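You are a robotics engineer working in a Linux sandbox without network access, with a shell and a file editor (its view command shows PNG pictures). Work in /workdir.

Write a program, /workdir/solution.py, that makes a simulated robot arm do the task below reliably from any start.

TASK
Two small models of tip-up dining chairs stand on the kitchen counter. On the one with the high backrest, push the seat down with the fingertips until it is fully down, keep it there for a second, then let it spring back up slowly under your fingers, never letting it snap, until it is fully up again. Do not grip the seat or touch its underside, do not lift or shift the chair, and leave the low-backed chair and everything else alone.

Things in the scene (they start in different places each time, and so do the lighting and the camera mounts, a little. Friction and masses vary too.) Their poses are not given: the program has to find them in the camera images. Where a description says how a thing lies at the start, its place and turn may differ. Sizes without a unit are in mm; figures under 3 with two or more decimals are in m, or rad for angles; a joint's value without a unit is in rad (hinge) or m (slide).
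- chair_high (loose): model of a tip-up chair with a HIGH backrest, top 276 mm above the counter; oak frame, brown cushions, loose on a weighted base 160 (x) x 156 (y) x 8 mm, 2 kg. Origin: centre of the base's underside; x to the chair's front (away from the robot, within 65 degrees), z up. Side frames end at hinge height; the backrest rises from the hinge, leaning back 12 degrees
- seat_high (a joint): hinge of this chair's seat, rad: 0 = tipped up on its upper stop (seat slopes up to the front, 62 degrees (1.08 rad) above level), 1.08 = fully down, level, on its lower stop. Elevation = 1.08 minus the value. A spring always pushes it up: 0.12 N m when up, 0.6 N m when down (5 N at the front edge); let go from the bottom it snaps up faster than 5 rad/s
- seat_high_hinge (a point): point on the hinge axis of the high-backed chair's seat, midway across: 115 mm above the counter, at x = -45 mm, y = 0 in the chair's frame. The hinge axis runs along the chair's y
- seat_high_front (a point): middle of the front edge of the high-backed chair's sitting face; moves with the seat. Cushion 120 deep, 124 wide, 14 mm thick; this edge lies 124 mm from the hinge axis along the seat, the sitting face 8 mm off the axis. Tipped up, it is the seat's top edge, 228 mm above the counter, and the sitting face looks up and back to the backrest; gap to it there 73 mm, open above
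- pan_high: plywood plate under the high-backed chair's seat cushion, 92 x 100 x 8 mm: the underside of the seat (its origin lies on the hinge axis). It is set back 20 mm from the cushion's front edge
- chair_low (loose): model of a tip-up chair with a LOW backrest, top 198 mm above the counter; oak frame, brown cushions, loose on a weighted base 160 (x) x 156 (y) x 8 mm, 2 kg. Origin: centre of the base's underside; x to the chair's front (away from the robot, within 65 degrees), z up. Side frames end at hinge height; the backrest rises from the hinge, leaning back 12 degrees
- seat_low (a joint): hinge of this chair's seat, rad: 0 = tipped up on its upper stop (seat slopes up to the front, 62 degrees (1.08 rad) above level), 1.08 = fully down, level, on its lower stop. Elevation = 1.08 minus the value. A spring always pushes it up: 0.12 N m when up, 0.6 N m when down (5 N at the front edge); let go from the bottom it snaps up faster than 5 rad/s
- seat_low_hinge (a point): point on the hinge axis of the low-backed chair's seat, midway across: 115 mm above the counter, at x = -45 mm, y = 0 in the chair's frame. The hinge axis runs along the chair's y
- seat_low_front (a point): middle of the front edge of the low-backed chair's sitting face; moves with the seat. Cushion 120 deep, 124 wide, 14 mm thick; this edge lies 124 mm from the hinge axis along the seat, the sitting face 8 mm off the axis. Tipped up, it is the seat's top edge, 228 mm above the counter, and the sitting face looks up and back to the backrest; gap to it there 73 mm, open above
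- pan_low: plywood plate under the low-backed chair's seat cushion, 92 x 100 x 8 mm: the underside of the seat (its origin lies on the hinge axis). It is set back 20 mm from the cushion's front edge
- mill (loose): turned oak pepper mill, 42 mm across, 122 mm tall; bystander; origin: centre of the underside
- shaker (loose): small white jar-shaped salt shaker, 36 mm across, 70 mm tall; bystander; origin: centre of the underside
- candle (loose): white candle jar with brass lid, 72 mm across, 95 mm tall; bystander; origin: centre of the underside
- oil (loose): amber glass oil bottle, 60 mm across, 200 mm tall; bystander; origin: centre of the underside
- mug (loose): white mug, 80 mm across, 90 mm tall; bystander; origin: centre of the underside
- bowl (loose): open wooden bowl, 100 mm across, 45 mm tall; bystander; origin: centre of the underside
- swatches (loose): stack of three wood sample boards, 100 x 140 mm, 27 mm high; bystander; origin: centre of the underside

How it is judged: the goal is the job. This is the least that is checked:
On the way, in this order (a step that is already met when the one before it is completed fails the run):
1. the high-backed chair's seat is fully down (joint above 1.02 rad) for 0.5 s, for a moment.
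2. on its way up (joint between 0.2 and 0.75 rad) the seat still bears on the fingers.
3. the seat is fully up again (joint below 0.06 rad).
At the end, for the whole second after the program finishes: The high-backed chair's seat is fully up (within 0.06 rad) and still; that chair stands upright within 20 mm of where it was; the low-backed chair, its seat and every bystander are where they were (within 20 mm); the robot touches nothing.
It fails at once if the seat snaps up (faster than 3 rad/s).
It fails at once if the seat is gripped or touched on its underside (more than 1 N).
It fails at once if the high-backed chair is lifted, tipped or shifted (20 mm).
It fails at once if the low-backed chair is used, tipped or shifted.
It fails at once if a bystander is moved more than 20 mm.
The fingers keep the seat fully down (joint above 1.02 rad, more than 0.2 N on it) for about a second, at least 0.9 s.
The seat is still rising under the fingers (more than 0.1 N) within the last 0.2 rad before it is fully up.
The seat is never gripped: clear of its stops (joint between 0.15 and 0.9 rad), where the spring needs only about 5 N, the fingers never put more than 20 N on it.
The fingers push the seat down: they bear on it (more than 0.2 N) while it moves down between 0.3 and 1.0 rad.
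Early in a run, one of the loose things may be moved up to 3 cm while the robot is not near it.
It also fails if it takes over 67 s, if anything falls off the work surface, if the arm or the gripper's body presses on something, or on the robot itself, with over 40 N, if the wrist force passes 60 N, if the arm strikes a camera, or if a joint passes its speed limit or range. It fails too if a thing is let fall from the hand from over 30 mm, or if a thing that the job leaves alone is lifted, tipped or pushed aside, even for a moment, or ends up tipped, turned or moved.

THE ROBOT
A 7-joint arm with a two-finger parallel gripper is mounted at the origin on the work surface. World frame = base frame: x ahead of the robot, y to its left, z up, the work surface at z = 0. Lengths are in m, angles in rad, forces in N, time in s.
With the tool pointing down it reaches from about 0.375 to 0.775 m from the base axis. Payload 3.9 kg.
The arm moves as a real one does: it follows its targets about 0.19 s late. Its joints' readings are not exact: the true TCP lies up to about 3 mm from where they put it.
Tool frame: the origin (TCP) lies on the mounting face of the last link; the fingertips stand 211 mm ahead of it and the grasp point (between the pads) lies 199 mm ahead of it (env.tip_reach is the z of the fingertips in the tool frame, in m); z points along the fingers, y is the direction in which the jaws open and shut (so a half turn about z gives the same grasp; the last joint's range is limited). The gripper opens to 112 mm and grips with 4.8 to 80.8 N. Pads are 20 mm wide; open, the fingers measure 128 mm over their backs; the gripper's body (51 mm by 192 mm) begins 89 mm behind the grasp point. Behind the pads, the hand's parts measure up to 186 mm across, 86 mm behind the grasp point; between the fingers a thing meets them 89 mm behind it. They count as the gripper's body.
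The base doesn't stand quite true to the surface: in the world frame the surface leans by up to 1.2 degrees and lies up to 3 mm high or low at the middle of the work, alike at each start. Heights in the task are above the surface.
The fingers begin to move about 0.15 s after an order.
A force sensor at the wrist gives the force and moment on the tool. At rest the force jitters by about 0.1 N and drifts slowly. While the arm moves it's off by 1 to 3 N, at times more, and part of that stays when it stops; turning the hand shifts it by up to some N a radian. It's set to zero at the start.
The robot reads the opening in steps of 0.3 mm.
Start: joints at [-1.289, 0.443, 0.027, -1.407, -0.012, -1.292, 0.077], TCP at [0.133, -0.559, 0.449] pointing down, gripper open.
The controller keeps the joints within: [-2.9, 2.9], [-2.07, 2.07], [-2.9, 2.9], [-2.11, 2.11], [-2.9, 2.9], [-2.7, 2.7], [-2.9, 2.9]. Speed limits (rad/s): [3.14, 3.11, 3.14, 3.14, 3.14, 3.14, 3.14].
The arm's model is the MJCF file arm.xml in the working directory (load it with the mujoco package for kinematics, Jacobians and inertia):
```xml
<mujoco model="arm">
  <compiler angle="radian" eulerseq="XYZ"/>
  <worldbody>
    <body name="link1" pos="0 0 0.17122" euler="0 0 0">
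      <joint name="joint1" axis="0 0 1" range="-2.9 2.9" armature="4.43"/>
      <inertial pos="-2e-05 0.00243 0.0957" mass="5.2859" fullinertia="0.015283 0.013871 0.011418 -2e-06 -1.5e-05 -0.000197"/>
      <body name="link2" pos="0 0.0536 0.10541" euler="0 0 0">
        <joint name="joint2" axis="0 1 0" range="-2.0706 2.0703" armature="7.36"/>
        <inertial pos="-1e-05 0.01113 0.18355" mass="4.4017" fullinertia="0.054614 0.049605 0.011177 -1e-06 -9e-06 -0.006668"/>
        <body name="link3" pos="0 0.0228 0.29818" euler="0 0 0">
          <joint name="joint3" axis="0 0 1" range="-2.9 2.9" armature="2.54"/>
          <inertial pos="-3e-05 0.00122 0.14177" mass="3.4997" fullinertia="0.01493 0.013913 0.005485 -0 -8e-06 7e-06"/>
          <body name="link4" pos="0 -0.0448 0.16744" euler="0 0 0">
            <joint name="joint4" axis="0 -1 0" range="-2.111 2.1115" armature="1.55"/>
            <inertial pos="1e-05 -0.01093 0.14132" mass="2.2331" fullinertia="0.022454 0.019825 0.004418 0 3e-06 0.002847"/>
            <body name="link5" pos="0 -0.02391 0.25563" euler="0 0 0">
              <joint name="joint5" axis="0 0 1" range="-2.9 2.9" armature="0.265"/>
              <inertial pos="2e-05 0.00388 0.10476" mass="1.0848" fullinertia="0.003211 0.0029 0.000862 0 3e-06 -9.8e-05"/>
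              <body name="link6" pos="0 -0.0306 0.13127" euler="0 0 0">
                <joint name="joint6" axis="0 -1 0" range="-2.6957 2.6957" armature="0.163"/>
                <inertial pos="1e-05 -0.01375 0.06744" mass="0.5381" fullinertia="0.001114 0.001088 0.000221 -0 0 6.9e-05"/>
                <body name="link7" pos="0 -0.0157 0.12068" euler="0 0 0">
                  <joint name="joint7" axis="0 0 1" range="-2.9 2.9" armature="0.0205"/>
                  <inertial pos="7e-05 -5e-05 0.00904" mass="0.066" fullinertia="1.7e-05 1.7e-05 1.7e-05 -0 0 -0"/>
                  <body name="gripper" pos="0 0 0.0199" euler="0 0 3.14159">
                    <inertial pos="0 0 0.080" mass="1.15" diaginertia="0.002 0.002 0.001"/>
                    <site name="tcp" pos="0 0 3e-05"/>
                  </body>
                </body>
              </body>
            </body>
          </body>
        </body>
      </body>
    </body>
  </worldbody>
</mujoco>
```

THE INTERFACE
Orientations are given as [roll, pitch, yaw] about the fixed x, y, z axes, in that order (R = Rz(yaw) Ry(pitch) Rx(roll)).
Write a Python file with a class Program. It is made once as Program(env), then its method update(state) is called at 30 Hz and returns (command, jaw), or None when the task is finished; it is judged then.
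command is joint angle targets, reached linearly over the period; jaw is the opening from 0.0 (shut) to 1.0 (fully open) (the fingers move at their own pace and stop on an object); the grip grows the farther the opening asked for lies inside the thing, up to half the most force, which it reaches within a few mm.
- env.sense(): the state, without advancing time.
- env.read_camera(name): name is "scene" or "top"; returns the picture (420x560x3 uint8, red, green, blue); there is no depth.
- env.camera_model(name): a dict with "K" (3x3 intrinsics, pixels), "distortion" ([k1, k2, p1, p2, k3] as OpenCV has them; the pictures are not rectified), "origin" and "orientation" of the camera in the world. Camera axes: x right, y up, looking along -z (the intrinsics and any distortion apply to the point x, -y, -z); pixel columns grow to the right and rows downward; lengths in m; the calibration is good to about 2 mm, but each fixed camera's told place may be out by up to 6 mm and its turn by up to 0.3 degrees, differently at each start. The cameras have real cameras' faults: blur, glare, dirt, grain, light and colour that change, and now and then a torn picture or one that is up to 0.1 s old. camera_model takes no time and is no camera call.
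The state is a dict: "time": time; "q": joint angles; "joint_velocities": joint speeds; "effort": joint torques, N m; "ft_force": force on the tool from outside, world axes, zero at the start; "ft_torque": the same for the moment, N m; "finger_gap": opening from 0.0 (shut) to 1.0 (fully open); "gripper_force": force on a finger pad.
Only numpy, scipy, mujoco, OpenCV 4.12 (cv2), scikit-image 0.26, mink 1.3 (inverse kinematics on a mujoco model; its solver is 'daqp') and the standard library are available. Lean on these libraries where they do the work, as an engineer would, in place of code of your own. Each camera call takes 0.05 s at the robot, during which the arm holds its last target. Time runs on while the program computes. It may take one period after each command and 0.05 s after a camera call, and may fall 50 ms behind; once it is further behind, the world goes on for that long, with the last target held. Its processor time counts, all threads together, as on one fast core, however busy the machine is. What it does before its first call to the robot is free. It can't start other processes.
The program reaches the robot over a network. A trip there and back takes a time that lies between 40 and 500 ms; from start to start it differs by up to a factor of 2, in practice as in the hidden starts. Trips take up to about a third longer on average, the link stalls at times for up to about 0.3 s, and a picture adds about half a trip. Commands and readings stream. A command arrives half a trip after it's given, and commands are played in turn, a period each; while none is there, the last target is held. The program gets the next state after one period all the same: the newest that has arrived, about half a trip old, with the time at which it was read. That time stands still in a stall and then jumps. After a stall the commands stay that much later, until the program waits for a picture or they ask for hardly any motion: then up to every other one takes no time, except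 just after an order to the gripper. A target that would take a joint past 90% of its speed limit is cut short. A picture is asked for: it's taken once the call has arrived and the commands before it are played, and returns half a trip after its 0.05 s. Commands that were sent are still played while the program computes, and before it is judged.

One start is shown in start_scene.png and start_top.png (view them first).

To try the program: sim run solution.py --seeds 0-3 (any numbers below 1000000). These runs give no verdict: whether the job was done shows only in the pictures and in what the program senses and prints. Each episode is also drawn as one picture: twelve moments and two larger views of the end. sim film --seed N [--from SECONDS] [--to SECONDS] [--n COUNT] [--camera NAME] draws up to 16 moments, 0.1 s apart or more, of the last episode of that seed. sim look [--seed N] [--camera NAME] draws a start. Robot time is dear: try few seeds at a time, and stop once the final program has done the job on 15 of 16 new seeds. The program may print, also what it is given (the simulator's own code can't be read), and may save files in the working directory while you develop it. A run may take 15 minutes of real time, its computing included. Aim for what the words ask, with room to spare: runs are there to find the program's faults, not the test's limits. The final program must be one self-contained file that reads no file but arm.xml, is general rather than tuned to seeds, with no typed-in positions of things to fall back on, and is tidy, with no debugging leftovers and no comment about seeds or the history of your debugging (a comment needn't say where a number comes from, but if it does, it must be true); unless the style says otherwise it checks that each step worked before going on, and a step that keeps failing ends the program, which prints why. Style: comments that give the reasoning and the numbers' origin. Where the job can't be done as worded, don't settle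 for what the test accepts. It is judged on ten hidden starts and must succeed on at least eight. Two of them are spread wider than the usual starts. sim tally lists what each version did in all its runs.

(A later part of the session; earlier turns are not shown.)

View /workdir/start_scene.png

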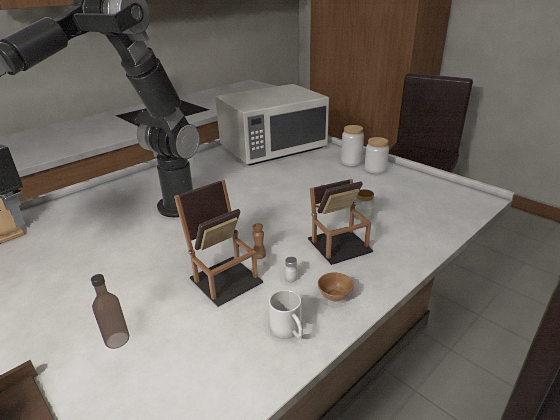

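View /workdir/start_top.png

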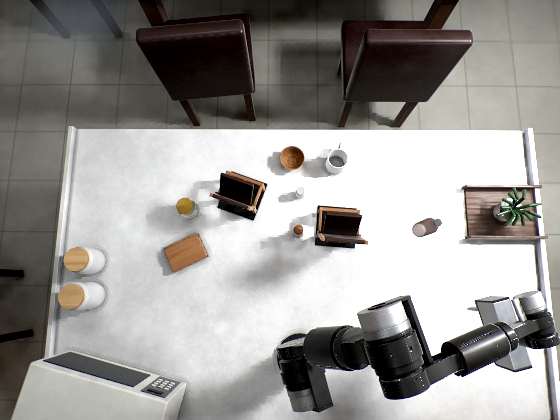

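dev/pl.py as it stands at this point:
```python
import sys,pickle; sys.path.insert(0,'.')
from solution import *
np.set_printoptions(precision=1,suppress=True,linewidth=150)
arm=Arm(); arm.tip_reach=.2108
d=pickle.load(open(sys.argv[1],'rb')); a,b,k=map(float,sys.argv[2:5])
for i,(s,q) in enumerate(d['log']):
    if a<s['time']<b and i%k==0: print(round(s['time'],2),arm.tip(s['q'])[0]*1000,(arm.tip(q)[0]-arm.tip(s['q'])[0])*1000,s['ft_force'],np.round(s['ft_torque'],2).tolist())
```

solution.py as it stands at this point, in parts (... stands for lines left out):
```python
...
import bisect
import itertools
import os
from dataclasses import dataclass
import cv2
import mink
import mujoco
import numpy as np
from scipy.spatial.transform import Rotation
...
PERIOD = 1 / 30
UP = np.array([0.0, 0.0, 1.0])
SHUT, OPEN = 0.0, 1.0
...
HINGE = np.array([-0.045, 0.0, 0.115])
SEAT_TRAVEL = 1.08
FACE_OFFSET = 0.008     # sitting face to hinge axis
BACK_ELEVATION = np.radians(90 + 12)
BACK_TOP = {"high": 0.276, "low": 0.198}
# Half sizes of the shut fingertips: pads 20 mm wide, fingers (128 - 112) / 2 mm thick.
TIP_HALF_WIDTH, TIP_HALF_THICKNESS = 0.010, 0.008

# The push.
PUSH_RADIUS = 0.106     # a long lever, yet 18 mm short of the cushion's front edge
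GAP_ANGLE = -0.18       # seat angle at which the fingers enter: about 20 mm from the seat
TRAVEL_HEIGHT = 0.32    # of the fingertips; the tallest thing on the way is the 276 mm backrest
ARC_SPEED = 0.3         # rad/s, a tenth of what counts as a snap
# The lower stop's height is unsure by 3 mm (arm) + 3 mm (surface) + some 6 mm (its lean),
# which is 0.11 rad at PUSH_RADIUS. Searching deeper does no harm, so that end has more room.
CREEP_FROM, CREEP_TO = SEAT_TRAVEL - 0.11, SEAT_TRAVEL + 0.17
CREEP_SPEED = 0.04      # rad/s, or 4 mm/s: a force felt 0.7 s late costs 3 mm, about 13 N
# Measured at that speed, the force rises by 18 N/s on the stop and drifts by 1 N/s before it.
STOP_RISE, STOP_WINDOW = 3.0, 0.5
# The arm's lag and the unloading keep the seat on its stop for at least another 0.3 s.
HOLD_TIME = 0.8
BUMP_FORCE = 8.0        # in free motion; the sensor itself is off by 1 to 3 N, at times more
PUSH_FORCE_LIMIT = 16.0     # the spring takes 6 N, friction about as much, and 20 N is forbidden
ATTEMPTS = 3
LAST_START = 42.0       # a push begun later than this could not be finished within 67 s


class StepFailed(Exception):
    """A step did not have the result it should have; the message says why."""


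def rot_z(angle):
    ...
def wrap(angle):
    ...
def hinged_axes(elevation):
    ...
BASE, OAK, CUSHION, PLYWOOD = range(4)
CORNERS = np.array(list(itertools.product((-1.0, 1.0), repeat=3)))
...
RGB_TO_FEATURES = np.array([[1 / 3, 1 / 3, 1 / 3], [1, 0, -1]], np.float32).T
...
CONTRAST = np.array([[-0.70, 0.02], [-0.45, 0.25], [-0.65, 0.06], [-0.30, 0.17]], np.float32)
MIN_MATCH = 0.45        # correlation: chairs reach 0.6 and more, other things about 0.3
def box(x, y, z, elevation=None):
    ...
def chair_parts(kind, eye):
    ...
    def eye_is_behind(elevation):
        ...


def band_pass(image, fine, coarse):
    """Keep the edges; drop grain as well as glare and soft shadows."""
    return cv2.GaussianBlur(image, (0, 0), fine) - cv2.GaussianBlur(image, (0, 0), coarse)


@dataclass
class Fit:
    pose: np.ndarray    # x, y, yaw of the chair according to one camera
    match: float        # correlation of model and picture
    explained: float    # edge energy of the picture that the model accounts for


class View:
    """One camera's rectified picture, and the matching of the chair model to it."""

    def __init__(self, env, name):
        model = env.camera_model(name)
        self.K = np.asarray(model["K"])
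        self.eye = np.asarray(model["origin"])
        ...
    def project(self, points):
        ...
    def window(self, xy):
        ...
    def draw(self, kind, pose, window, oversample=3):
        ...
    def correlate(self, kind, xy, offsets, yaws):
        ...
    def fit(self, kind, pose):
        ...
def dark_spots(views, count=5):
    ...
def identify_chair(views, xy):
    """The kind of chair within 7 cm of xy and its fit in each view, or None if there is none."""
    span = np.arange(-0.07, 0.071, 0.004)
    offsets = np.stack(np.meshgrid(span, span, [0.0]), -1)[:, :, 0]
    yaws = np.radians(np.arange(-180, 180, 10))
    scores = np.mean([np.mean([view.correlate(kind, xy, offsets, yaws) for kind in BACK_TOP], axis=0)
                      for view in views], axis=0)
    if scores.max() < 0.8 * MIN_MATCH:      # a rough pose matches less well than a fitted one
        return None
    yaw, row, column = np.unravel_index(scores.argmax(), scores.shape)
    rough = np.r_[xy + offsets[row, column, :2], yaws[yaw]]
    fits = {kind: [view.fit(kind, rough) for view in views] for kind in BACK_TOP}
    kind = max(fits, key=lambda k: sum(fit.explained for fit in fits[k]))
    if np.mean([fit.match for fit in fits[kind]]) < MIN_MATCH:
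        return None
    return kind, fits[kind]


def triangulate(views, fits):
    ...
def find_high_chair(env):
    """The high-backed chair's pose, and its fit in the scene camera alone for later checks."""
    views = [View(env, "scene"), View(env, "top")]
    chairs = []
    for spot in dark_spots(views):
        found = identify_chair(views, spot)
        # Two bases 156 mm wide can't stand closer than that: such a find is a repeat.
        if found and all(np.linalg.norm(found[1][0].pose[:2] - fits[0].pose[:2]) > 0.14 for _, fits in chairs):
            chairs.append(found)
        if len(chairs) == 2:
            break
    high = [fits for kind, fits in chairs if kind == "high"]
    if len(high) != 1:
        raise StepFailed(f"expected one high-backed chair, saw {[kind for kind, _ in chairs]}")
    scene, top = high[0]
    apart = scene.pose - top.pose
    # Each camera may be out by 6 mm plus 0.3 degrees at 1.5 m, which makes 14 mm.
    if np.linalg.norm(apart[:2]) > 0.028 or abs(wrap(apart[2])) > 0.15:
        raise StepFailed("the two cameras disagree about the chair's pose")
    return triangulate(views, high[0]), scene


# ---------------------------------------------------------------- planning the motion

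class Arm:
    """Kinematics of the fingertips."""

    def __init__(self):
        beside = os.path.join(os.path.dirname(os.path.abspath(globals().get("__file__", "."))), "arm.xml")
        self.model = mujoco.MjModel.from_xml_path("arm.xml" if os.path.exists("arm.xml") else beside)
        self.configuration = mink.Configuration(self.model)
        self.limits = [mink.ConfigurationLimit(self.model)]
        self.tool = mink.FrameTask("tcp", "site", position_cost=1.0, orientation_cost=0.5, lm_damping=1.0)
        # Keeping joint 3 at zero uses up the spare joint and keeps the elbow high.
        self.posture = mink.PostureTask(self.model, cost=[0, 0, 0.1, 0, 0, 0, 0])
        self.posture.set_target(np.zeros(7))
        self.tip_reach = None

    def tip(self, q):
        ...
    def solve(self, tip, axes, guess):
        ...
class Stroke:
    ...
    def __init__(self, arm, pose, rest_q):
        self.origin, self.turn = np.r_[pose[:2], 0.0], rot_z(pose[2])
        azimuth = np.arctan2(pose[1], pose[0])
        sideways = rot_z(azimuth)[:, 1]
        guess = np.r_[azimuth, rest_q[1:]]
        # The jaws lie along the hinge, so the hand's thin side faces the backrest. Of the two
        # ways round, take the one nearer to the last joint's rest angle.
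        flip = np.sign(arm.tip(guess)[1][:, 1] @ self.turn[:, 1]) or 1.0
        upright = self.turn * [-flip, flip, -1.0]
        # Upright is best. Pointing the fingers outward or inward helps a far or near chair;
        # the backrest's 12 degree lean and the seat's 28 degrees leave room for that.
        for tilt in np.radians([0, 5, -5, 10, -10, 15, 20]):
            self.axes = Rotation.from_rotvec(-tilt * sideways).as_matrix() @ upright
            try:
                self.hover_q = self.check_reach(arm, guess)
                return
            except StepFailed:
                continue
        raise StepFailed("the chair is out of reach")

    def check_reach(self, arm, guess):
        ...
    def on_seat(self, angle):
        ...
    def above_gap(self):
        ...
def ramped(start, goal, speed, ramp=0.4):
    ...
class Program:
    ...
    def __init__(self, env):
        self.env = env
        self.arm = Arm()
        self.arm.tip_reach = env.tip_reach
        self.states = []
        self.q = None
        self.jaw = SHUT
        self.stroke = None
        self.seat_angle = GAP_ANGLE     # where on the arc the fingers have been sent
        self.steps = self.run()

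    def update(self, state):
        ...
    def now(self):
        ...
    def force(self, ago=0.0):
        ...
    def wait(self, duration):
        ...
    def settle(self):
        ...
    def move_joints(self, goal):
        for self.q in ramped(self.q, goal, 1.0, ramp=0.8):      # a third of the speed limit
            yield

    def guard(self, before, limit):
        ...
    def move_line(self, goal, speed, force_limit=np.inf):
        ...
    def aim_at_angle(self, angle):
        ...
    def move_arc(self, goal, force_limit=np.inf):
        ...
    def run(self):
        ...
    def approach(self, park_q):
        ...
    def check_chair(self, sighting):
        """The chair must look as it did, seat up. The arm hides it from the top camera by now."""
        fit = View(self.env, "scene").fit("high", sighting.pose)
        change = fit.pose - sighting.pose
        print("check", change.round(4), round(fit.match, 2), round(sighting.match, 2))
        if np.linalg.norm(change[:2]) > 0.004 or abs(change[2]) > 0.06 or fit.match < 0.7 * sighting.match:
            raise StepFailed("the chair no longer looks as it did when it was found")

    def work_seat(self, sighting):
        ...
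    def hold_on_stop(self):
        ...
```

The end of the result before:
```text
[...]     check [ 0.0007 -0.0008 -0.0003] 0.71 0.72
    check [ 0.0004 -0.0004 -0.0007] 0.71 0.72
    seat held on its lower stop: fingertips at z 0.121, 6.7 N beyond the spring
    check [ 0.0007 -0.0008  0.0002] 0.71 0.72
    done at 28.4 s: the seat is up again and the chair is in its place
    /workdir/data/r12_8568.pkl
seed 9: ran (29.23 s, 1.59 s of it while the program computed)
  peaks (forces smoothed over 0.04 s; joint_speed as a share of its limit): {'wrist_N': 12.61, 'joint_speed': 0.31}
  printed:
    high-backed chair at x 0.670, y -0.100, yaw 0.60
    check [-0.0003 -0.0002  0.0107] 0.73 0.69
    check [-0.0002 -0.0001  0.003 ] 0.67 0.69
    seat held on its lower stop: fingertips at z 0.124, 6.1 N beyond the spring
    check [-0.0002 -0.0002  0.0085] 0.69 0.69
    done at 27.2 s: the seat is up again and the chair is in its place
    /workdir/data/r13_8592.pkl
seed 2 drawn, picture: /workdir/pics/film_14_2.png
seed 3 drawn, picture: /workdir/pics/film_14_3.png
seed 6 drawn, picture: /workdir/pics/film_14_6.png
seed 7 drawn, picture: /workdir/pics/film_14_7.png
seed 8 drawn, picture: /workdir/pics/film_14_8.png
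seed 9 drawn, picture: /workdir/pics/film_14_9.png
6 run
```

```bash
cd /workdir; cat > dev/an.py <<'E'
import sys,pickle,glob; sys.path.insert(0,'.')
from solution import *
np.set_printoptions(precision=1,suppress=True,linewidth=150)
arm=Arm(); arm.tip_reach=.2108
tiles=[];gap=[]
for f in sorted(glob.glob('data/r*.pkl')):
    d=pickle.load(open(f,'rb'))
    t=np.array([s['time'] for s,q in d['log']]); F=np.array([s['ft_force'] for s,q in d['log']]); P=np.array([arm.tip(s['q'])[0] for s,q in d['log']]); z=P[:,2]
    zm=z.min(); on=t[z<zm+.0008]; near=t[z<zm+.0064]
    mid=(z<.21)&(z>zm+.018)&(t>8)
    v=np.linalg.norm(P[6:]-P[:-6],axis=1)/np.maximum(t[6:]-t[:-6],.1)
    free=(z>.217)&(t>5)
    print(f,'on stop %.2f  >1.02 %.2f'%(on[-1]-on[0],near[-1]-near[0]),'Fmid %.1f Fxy %.1f Ffree %.1f'%(np.linalg.norm(F[mid],axis=1).max(),np.linalg.norm(F[z<.21,:2],axis=1).max(),np.linalg.norm(F[free],axis=1).max()),'vmax rad/s %.2f'%(v[(z[6:]<.212)].max()/.106),[round(p[1],1) for p in d['pics'][::3]])
    sc=[p[2] for p in d['pics'] if p[0]=='scene']
    a=np.median(sc[:3],0);b=np.median(sc[-3:],0)
    tiles.append(np.dstack([a.mean(2),b.mean(2)*a.mean()/b.mean(),b.mean(2)*a.mean()/b.mean()]).clip(0,255).astype(np.uint8)[80:400,60:480])
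    gap.append(np.median(sc[6:9],0).astype(np.uint8)[60:340,110:400,::-1])
cv2.imwrite('pics/diff.png',np.vstack([np.hstack(tiles[i:i+4]) for i in (0,4)]))
cv2.imwrite('pics/gap.png',cv2.resize(np.vstack([np.hstack(gap[i:i+4]) for i in (0,4)]),None,fx=1.7,fy=1.7,interpolation=cv2.INTER_CUBIC))
E
python dev/an.py; sim tally; sim film --seed 8 --from 10 --to 26 --n 16
```

View /workdir/pics/diff.png

View /workdir/pics/gap.png

```text
data/r06_2888.pkl on stop 2.20  >1.02 3.87 Fmid 6.4 Fxy 9.0 Ffree 3.5 vmax rad/s 0.37 [0.9, 1.4, 6.0, 9.8, 29.1]
data/r07_2889.pkl on stop 2.50  >1.02 4.23 Fmid 7.2 Fxy 7.7 Ffree 4.9 vmax rad/s 0.37 [1.0, 1.7, 6.8, 10.8, 31.1]
data/r08_5847.pkl on stop 1.77  >1.02 3.33 Fmid 7.1 Fxy 8.7 Ffree 2.9 vmax rad/s 0.52 [1.2, 1.7, 5.7, 9.7, 26.8]
data/r09_5849.pkl on stop 1.73  >1.02 3.29 Fmid 7.1 Fxy 7.7 Ffree 3.1 vmax rad/s 0.48 [1.2, 1.9, 6.0, 10.0, 27.5]
data/r10_5846.pkl on stop 1.77  >1.02 3.41 Fmid 7.4 Fxy 8.3 Ffree 4.6 vmax rad/s 0.49 [1.3, 2.0, 7.3, 11.5, 30.1]
data/r11_5848.pkl on stop 1.67  >1.02 3.38 Fmid 7.3 Fxy 6.4 Ffree 5.8 vmax rad/s 0.48 [1.4, 1.9, 7.2, 11.2, 30.0]
data/r12_8568.pkl on stop 1.77  >1.02 3.47 Fmid 7.3 Fxy 9.5 Ffree 3.8 vmax rad/s 0.51 [1.1, 1.7, 6.1, 9.9, 28.6]
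data/r13_8592.pkl on stop 1.84  >1.02 3.40 Fmid 6.0 Fxy 7.6 Ffree 3.5 vmax rad/s 0.54 [1.1, 1.7, 6.0, 9.9, 27.4]
version 1, dev/grab.py: 6 runs, on seeds 0-5; peak wrist force 0 N, highest fall 0 mm, largest shift of a thing to be left alone 0 mm
version 2, dev/logged.py: 2 runs, on seeds 0-1; peak wrist force 15 N, highest fall 0 mm, largest shift of a thing to be left alone 0 mm
version 3, dev/logged.py: 6 runs, on seeds 2-3,6-9; peak wrist force 15 N, highest fall 0 mm, largest shift of a thing to be left alone 0 mm
The program as it stands hasn't run.
picture: /workdir/pics/part_0_8.png
```

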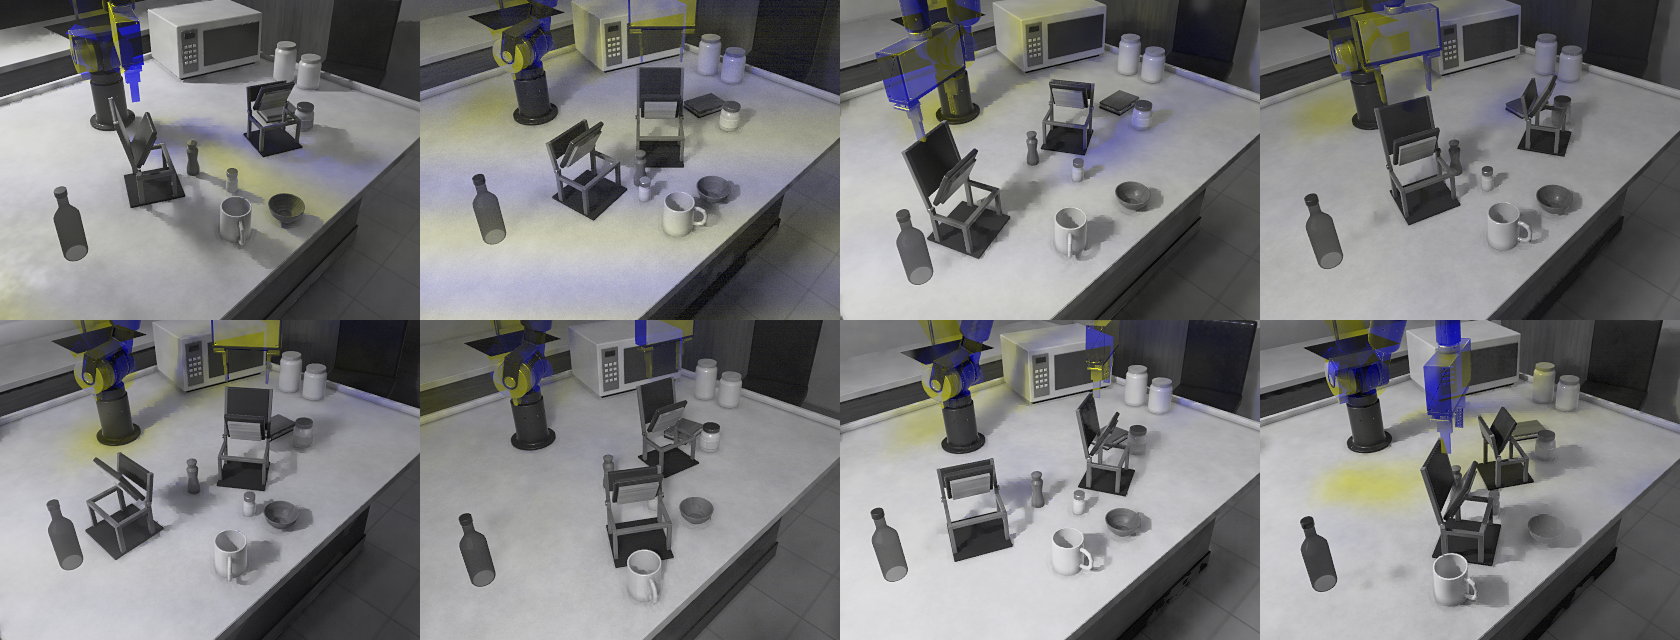

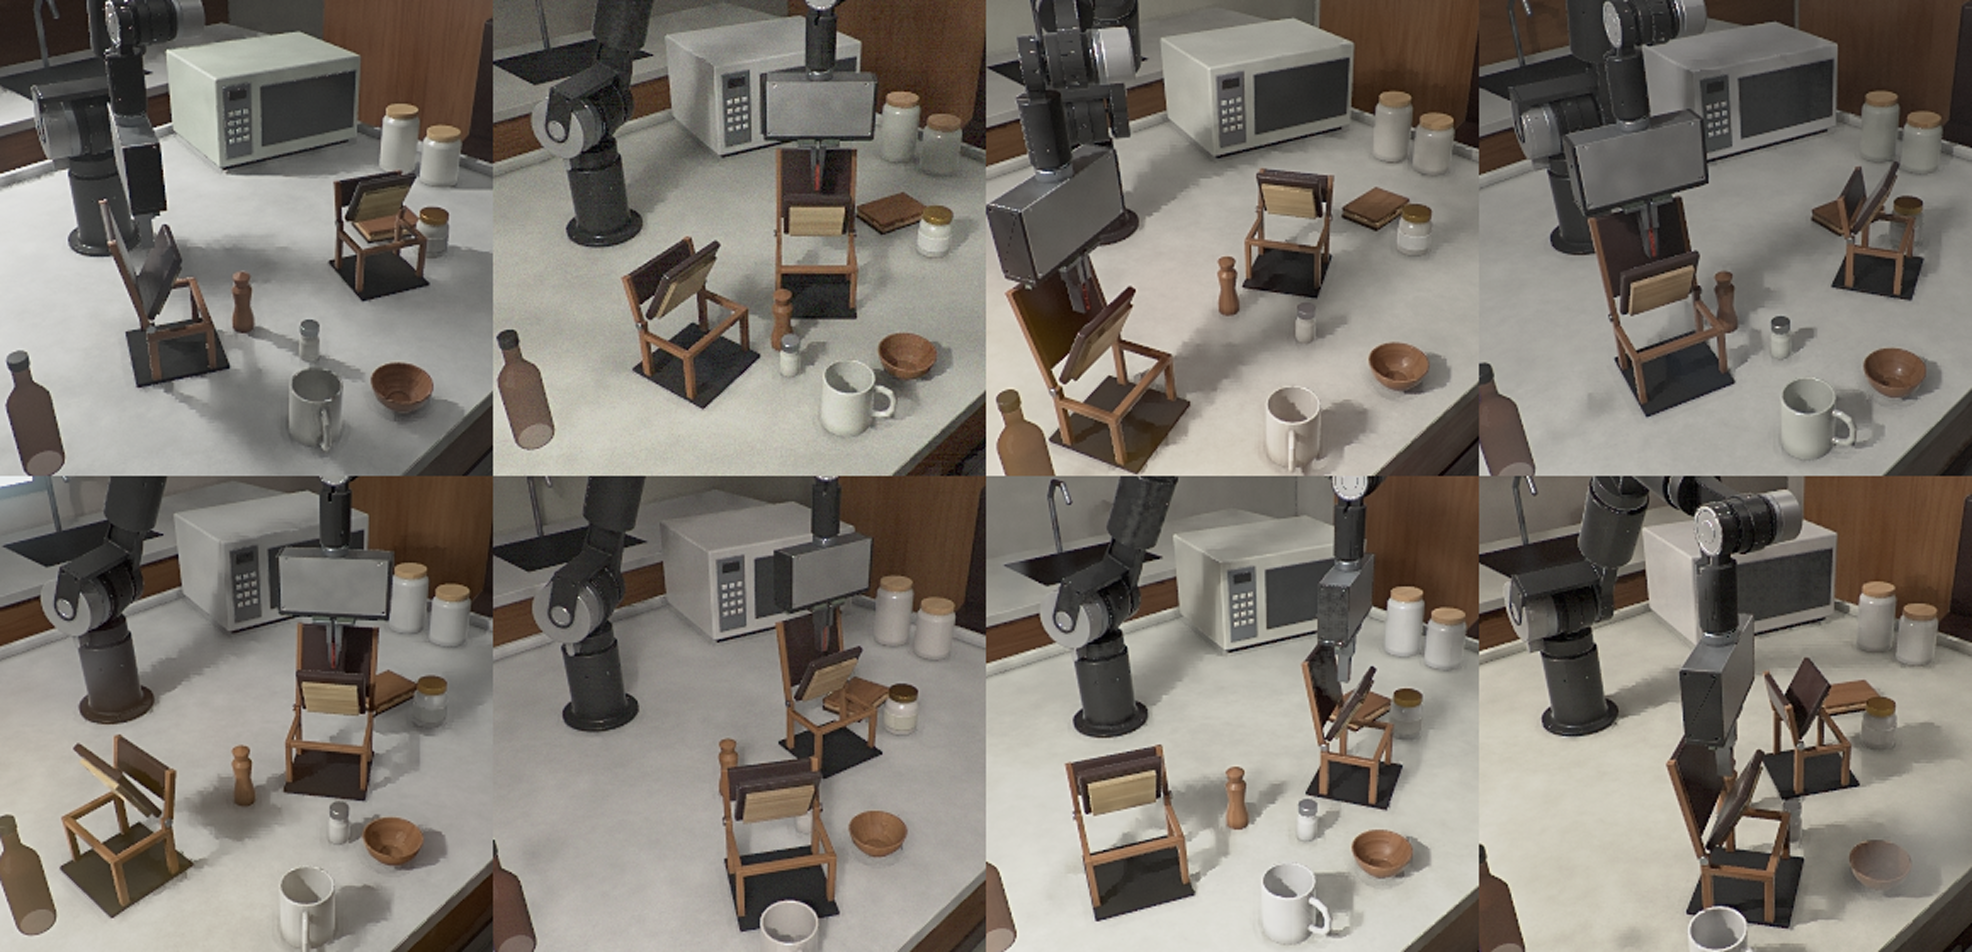

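View /workdir/pics/part_0_8.png

```bash
cd /workdir; python dev/pl.py data/r11* 5 13 4;  cat > dev/t4.py <<'E'
import sys,pickle,glob; sys.path.insert(0,'.')
from solution import *
np.set_printoptions(precision=3,suppress=True)
class E:
    def __init__(s,d,i=0): s.d=d; s.i=i-1
    def camera_model(s,n): return s.d['m'][n]
    def read_camera(s,n): s.i+=1; return s.d['pics'][s.i][2]
rng=np.random.default_rng(0)
for f in sorted(glob.glob('data/r*.pkl')):
    d=pickle.load(open(f,'rb')); e=E(d); V=[View(e,'scene'),View(e,'top')]
    print(f)
    for sp in dark_spots(V):
        r=identify_chair(V,sp)
        if r:
            o='low' if r[0]=='high' else 'high'
            print('  ',sp,r[0],[round(x.match,2) for x in r[1]],'ratio',[round(v.fit(o,x.pose).explained/x.explained,2) for v,x in zip(V,r[1])],(r[1][0].pose-r[1][1].pose))
            if r[0]=='high': s=r[1][0]
    v=View(e,'scene'); miss=0; worst=0
    for k in range(24):
        a=rng.uniform(0,6.3); m=rng.uniform(.006,.03); p=s.pose+[m*np.cos(a),m*np.sin(a),0]
        ft=v.fit('high',p); c=ft.pose-p
        if np.linalg.norm(c[:2])<=.004 and abs(c[2])<=.06:
            worst=max(worst,ft.match/s.match); miss+= ft.match>=.7*s.match
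    print('  undetected shifts',miss,worst)
E
OMP_NUM_THREADS=1 OPENBLAS_NUM_THREADS=1 python dev/t4.py
```

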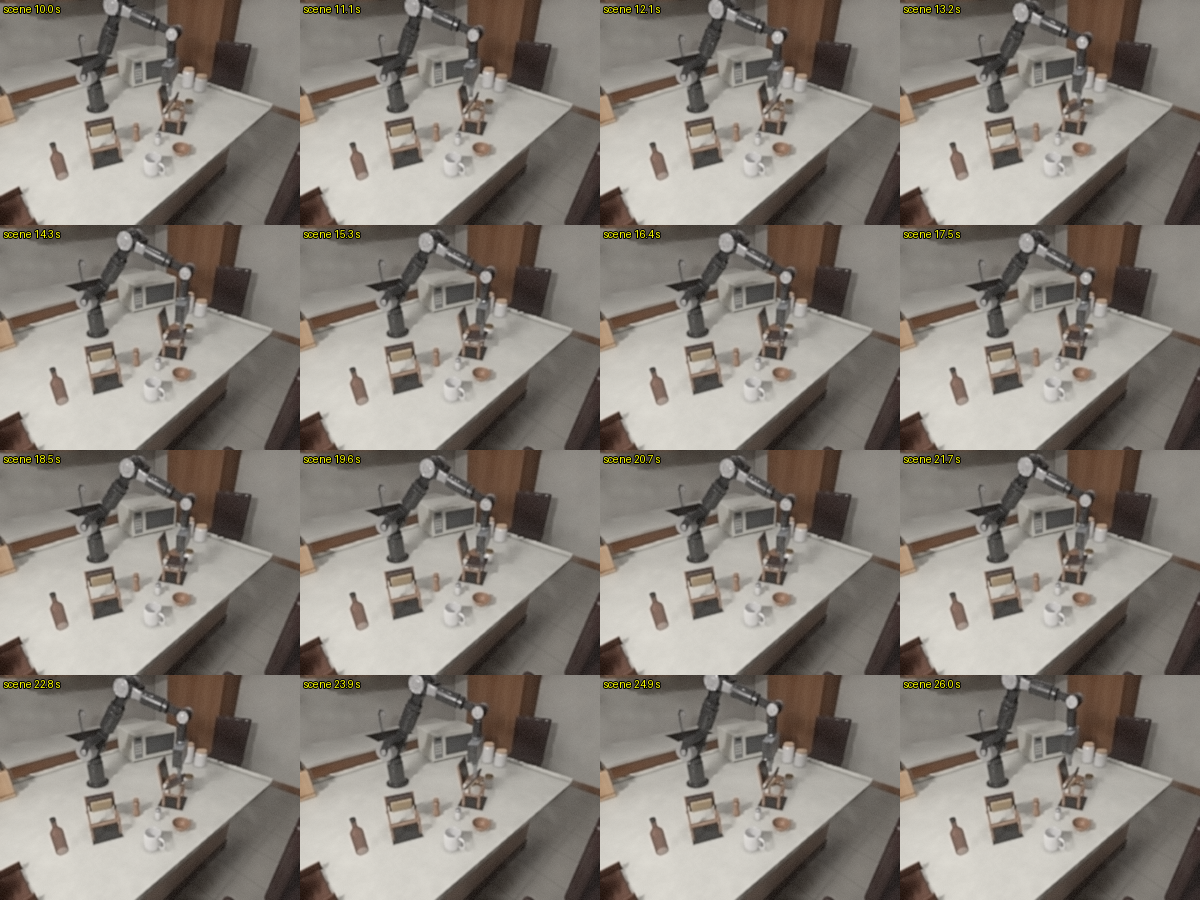

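```text
5.1 [ 353.9 -434.9  323.1] [110.5 140.   -2.1] [ 2.8 -3.3 -1.2] [-0.05, -0.03, 0.01]
5.23 [ 404.5 -382.1  323.2] [ 90.7 152.5  -2.2] [-0.6 -0.8 -2.1] [-0.04, -0.04, 0.01]
5.36 [ 445.2 -327.3  323.3] [ 71.7 165.7  -2.3] [ 3.6  0.6 -3.6] [-0.03, -0.04, 0.0]
5.49 [ 480.5 -264.   323.4] [ 48.9 172.4  -2.4] [ 2.6 -2.6  2. ] [-0.03, -0.02, 0.0]
5.62 [ 505.6 -201.5  323.4] [ 26.9 180.2  -2.5] [0.9 1.7 2.1] [-0.01, -0.05, -0.0]
5.77 [ 525.1 -123.7  323.4] [  1.3 171.9  -2.7] [-2.9 -0.   2.8] [0.0, -0.05, -0.01]
5.89 [532.3 -57.8 323.3] [-21.  173.5  -2.8] [ 1.7 -1.2 -0.9] [-0.0, -0.05, -0.0]
6.02 [531.4   7.9 323.2] [-42.2 168.8  -2.9] [-1.5 -1.6 -0.1] [0.01, -0.03, -0.01]
6.17 [519.6  85.1 323.1] [-53.4 137.9  -2.9] [-0.5  0.1 -0.5] [0.03, -0.04, -0.0]
6.29 [502.  145.1 323. ] [-51.9 104.7  -2.9] [0.4 0.4 1.7] [0.07, -0.02, -0.01]
6.42 [480.9 195.4 322.9] [-37.6  64.6  -2.8] [-0.4  2.7  1.2] [0.1, 0.04, -0.01]
6.57 [458.9 236.1 322.8] [-16.7  25.6  -2.8] [-1.4 -0.4 -0.1] [0.13, 0.05, -0.02]
6.7 [447.7 254.1 322.6] [-5.5  7.7 -2.6] [-1.   1.4 -0.6] [0.07, 0.04, 0.01]
6.83 [443.8 259.6 321.4] [-1.6  2.2 -1.4] [-0.5  0.1  0.4] [0.05, 0.04, -0.01]
6.96 [442.8 260.6 320.7] [-0.7  1.2 -0.7] [-0.5  0.1  0.4] [0.01, 0.02, -0.01]
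7.79 [442.3 261.4 320. ] [-0.1  0.4 -0.5] [-0.4 -0.2  0.4] [-0.0, 0.03, -0.01]
7.92 [442.3 261.4 320. ] [-0.2  0.4 -3.6] [-0.3 -0.2  0.3] [-0.0, 0.01, -0.01]
8.06 [442.3 261.4 319.7] [-0.2  0.4 -8.2] [-0.5 -0.2  0.2] [0.0, 0.02, -0.01]
8.19 [442.4 261.4 317.7] [ -0.2   0.4 -11.6] [-0.7 -0.3  0.5] [-0.0, 0.01, -0.0]
8.32 [442.3 261.4 314.2] [ -0.1   0.4 -13.3] [-0.7  0.   0.5] [0.02, 0.02, -0.02]
8.44 [442.2 261.4 310.6] [  0.    0.4 -15. ] [-0.6  0.   0.1] [-0.0, 0.03, -0.02]
8.57 [442.  261.8 306.3] [  0.2  -0.  -16. ] [-0.8  0.3  0.5] [0.0, 0.03, -0.02]
8.72 [442.1 261.8 299.4] [  0.1  -0.  -14.3] [-0.7 -0.2  0.7] [-0.01, 0.02, -0.01]
8.86 [442.1 261.9 293.1] [  0.1  -0.1 -13.4] [-0.9 -0.3  0.4] [-0.01, 0.02, -0.01]
8.99 [442.1 261.9 287.4] [  0.   -0.1 -13. ] [-0.1  0.5  0.5] [0.02, 0.0, -0.02]
9.12 [442.1 261.9 282.3] [  0.1  -0.1 -13.2] [-0.7  0.2 -0.2] [0.01, 0.02, -0.01]
9.26 [442.1 261.9 276.7] [  0.   -0.1 -12.8] [-0.4 -0.7 -0.3] [-0.01, 0.01, 0.0]
9.39 [442.1 261.9 271.4] [  0.   -0.1 -12.8] [ 0.1 -0.7 -0.5] [-0.01, 0.01, 0.0]
9.52 [442.1 261.9 266.4] [  0.   -0.1 -13.1] [-0.8 -0.4 -0. ] [-0.01, 0.01, -0.02]
9.66 [442.1 261.9 260.8] [  0.   -0.1 -12.8] [ 0.   0.  -0.4] [0.0, 0.01, -0.0]
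9.79 [442.1 261.9 255.6] [  0.   -0.1 -12.8] [-0.3 -0.   0.7] [0.0, 0.03, -0.02]
9.93 [442.1 261.9 250.3] [  0.   -0.1 -12.8] [-1.6  0.6  0.5] [0.02, 0.01, -0.02]
10.05 [442.1 261.9 245.6] [  0.   -0.1 -13.4] [-0.6  0.4  0.6] [0.01, 0.03, -0.04]
10.18 [442.1 261.9 240.6] [  0.   -0.1 -13.7] [-0.4 -0.4  0.5] [0.0, 0.03, -0.02]
10.32 [442.1 261.9 235.4] [  0.   -0.1 -13.5] [-1.1 -0.4  0.2] [0.0, 0.02, -0.01]
10.44 [442.1 261.9 230.5] [  0.   -0.1 -11.6] [-0.7  0.2 -0.5] [0.01, 0.02, -0.01]
10.48 [442.2 261.9 228.8] [  0.   -0.1 -10.4] [-0.4  1.   0.2] [0.0, 0.03, -0.02]
10.71 [442.  261.9 221.1] [ 0.2 -0.1 -2.7] [-0.3 -1.  -0.1] [0.0, 0.03, -0.03]
10.86 [442.1 261.9 219.2] [ 0.1 -0.1 -0.8] [-0.7 -0.2  0.4] [-0.0, 0.03, -0.01]
11.64 [442.1 261.9 218.4] [ 0.1 -0.1  0. ] [-0.8 -0.3  0.2] [0.01, 0.02, -0.01]
11.78 [442.1 261.9 218.4] [ 1.3 -0.3 -0.3] [-0.8 -0.3  0.2] [-0.0, 0.02, -0.01]
11.92 [442.1 261.9 218.3] [ 4.6 -0.9 -1.2] [-0.6 -0.3  0.3] [-0.0, 0.03, -0.01]
12.05 [442.  261.9 217.6] [ 8.6 -1.5 -1.7] [-1.  -0.1  0.3] [0.01, 0.03, -0.01]
12.18 [442.1 261.9 215.8] [12.5 -2.1 -1.3] [-0.7 -0.3 -0.1] [-0.01, 0.03, -0.01]
12.22 [443.1 262.2 215.4] [15.3 -3.1 -2.5] [-1.1 -0.   0.3] [-0.0, 0.05, -0.01]
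12.44 [450.9 260.9 214.6] [11.3 -2.5 -3.3] [ 0.  -0.1  0.5] [-0.01, -0.0, -0.02]
12.57 [453.9 260.1 214. ] [12.1 -2.3 -4.7] [-0.6 -0.3  0.3] [-0.0, 0.03, -0.01]
12.71 [457.3 259.4 213.3] [12.4 -2.3 -5.9] [-1.6 -0.1  0.1] [0.0, 0.01, -0.01]
12.84 [461.1 258.7 211.7] [12.1 -2.1 -6.5] [-1.3  0.1 -0.4] [0.03, 0.01, -0.02]
12.97 [464.7 258.  209.9] [12. -2. -7.] [-1.3  0.   1. ] [0.05, 0.16, -0.01]
data/r06_2888.pkl
   [0.53 0.33] low [0.74, 0.9] ratio [0.75, 0.76] [ 0.013 -0.016 -0.016]
   [ 0.44 -0.17] high [0.71, 0.88] ratio [0.98, 0.66] [ 0.011 -0.014 -0.013]
  undetected shifts 0 0
data/r07_2889.pkl
   [ 0.52 -0.15] low [0.83, 0.89] ratio [0.8, 0.86] [-0.014  0.004 -0.011]
   [0.52 0.2 ] high [0.8, 0.76] ratio [0.66, 0.65] [-0.012  0.006 -0.028]
  undetected shifts 0 0
data/r08_5847.pkl
   [ 0.55 -0.32] high [0.75, 0.83] ratio [0.83, 0.68] [0.001 0.004 0.011]
   [0.43 0.16] low [0.81, 0.92] ratio [0.73, 0.66] [ 0.006 -0.003 -0.004]
  undetected shifts 0 0
data/r09_5849.pkl
   [0.56 0.3 ] low [0.76, 0.89] ratio [0.84, 0.9] [ 0.002  0.004 -0.007]
   [ 0.52 -0.14] high [0.81, 0.84] ratio [0.83, 0.88] [-0.004  0.005 -0.011]
  undetected shifts 0 0
data/r10_5846.pkl
   [ 0.5  -0.25] low [0.85, 0.85] ratio [0.82, 0.9] [-0.008  0.003 -0.018]
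   [0.52 0.13] high [0.85, 0.85] ratio [0.71, 0.81] [-0.007  0.002 -0.005]
  undetected shifts 0 0
data/r11_5848.pkl
   [0.49 0.27] high [0.75, 0.85] ratio [0.66, 0.88] [ 0.005 -0.001  0.004]
   [ 0.69 -0.06] low [0.78, 0.8] ratio [0.85, 0.92] [ 0.004  0.002 -0.005]
  undetected shifts 0 0
data/r12_8568.pkl
   [0.56 0.19] high [0.72, 0.9] ratio [0.85, 0.98] [ 0.015 -0.01   0.007]
   [ 0.5  -0.21] low [0.87, 0.85] ratio [0.71, 0.92] [ 0.012 -0.    -0.001]
  undetected shifts 0 0
data/r13_8592.pkl
   [0.51 0.21] low [0.78, 0.83] ratio [0.85, 0.88] [-0.01   0.001 -0.007]
   [ 0.65 -0.11] high [0.69, 0.82] ratio [0.79, 0.78] [-0.011  0.001 -0.004]
  undetected shifts 0 0
```

View /workdir/pics/gap.png

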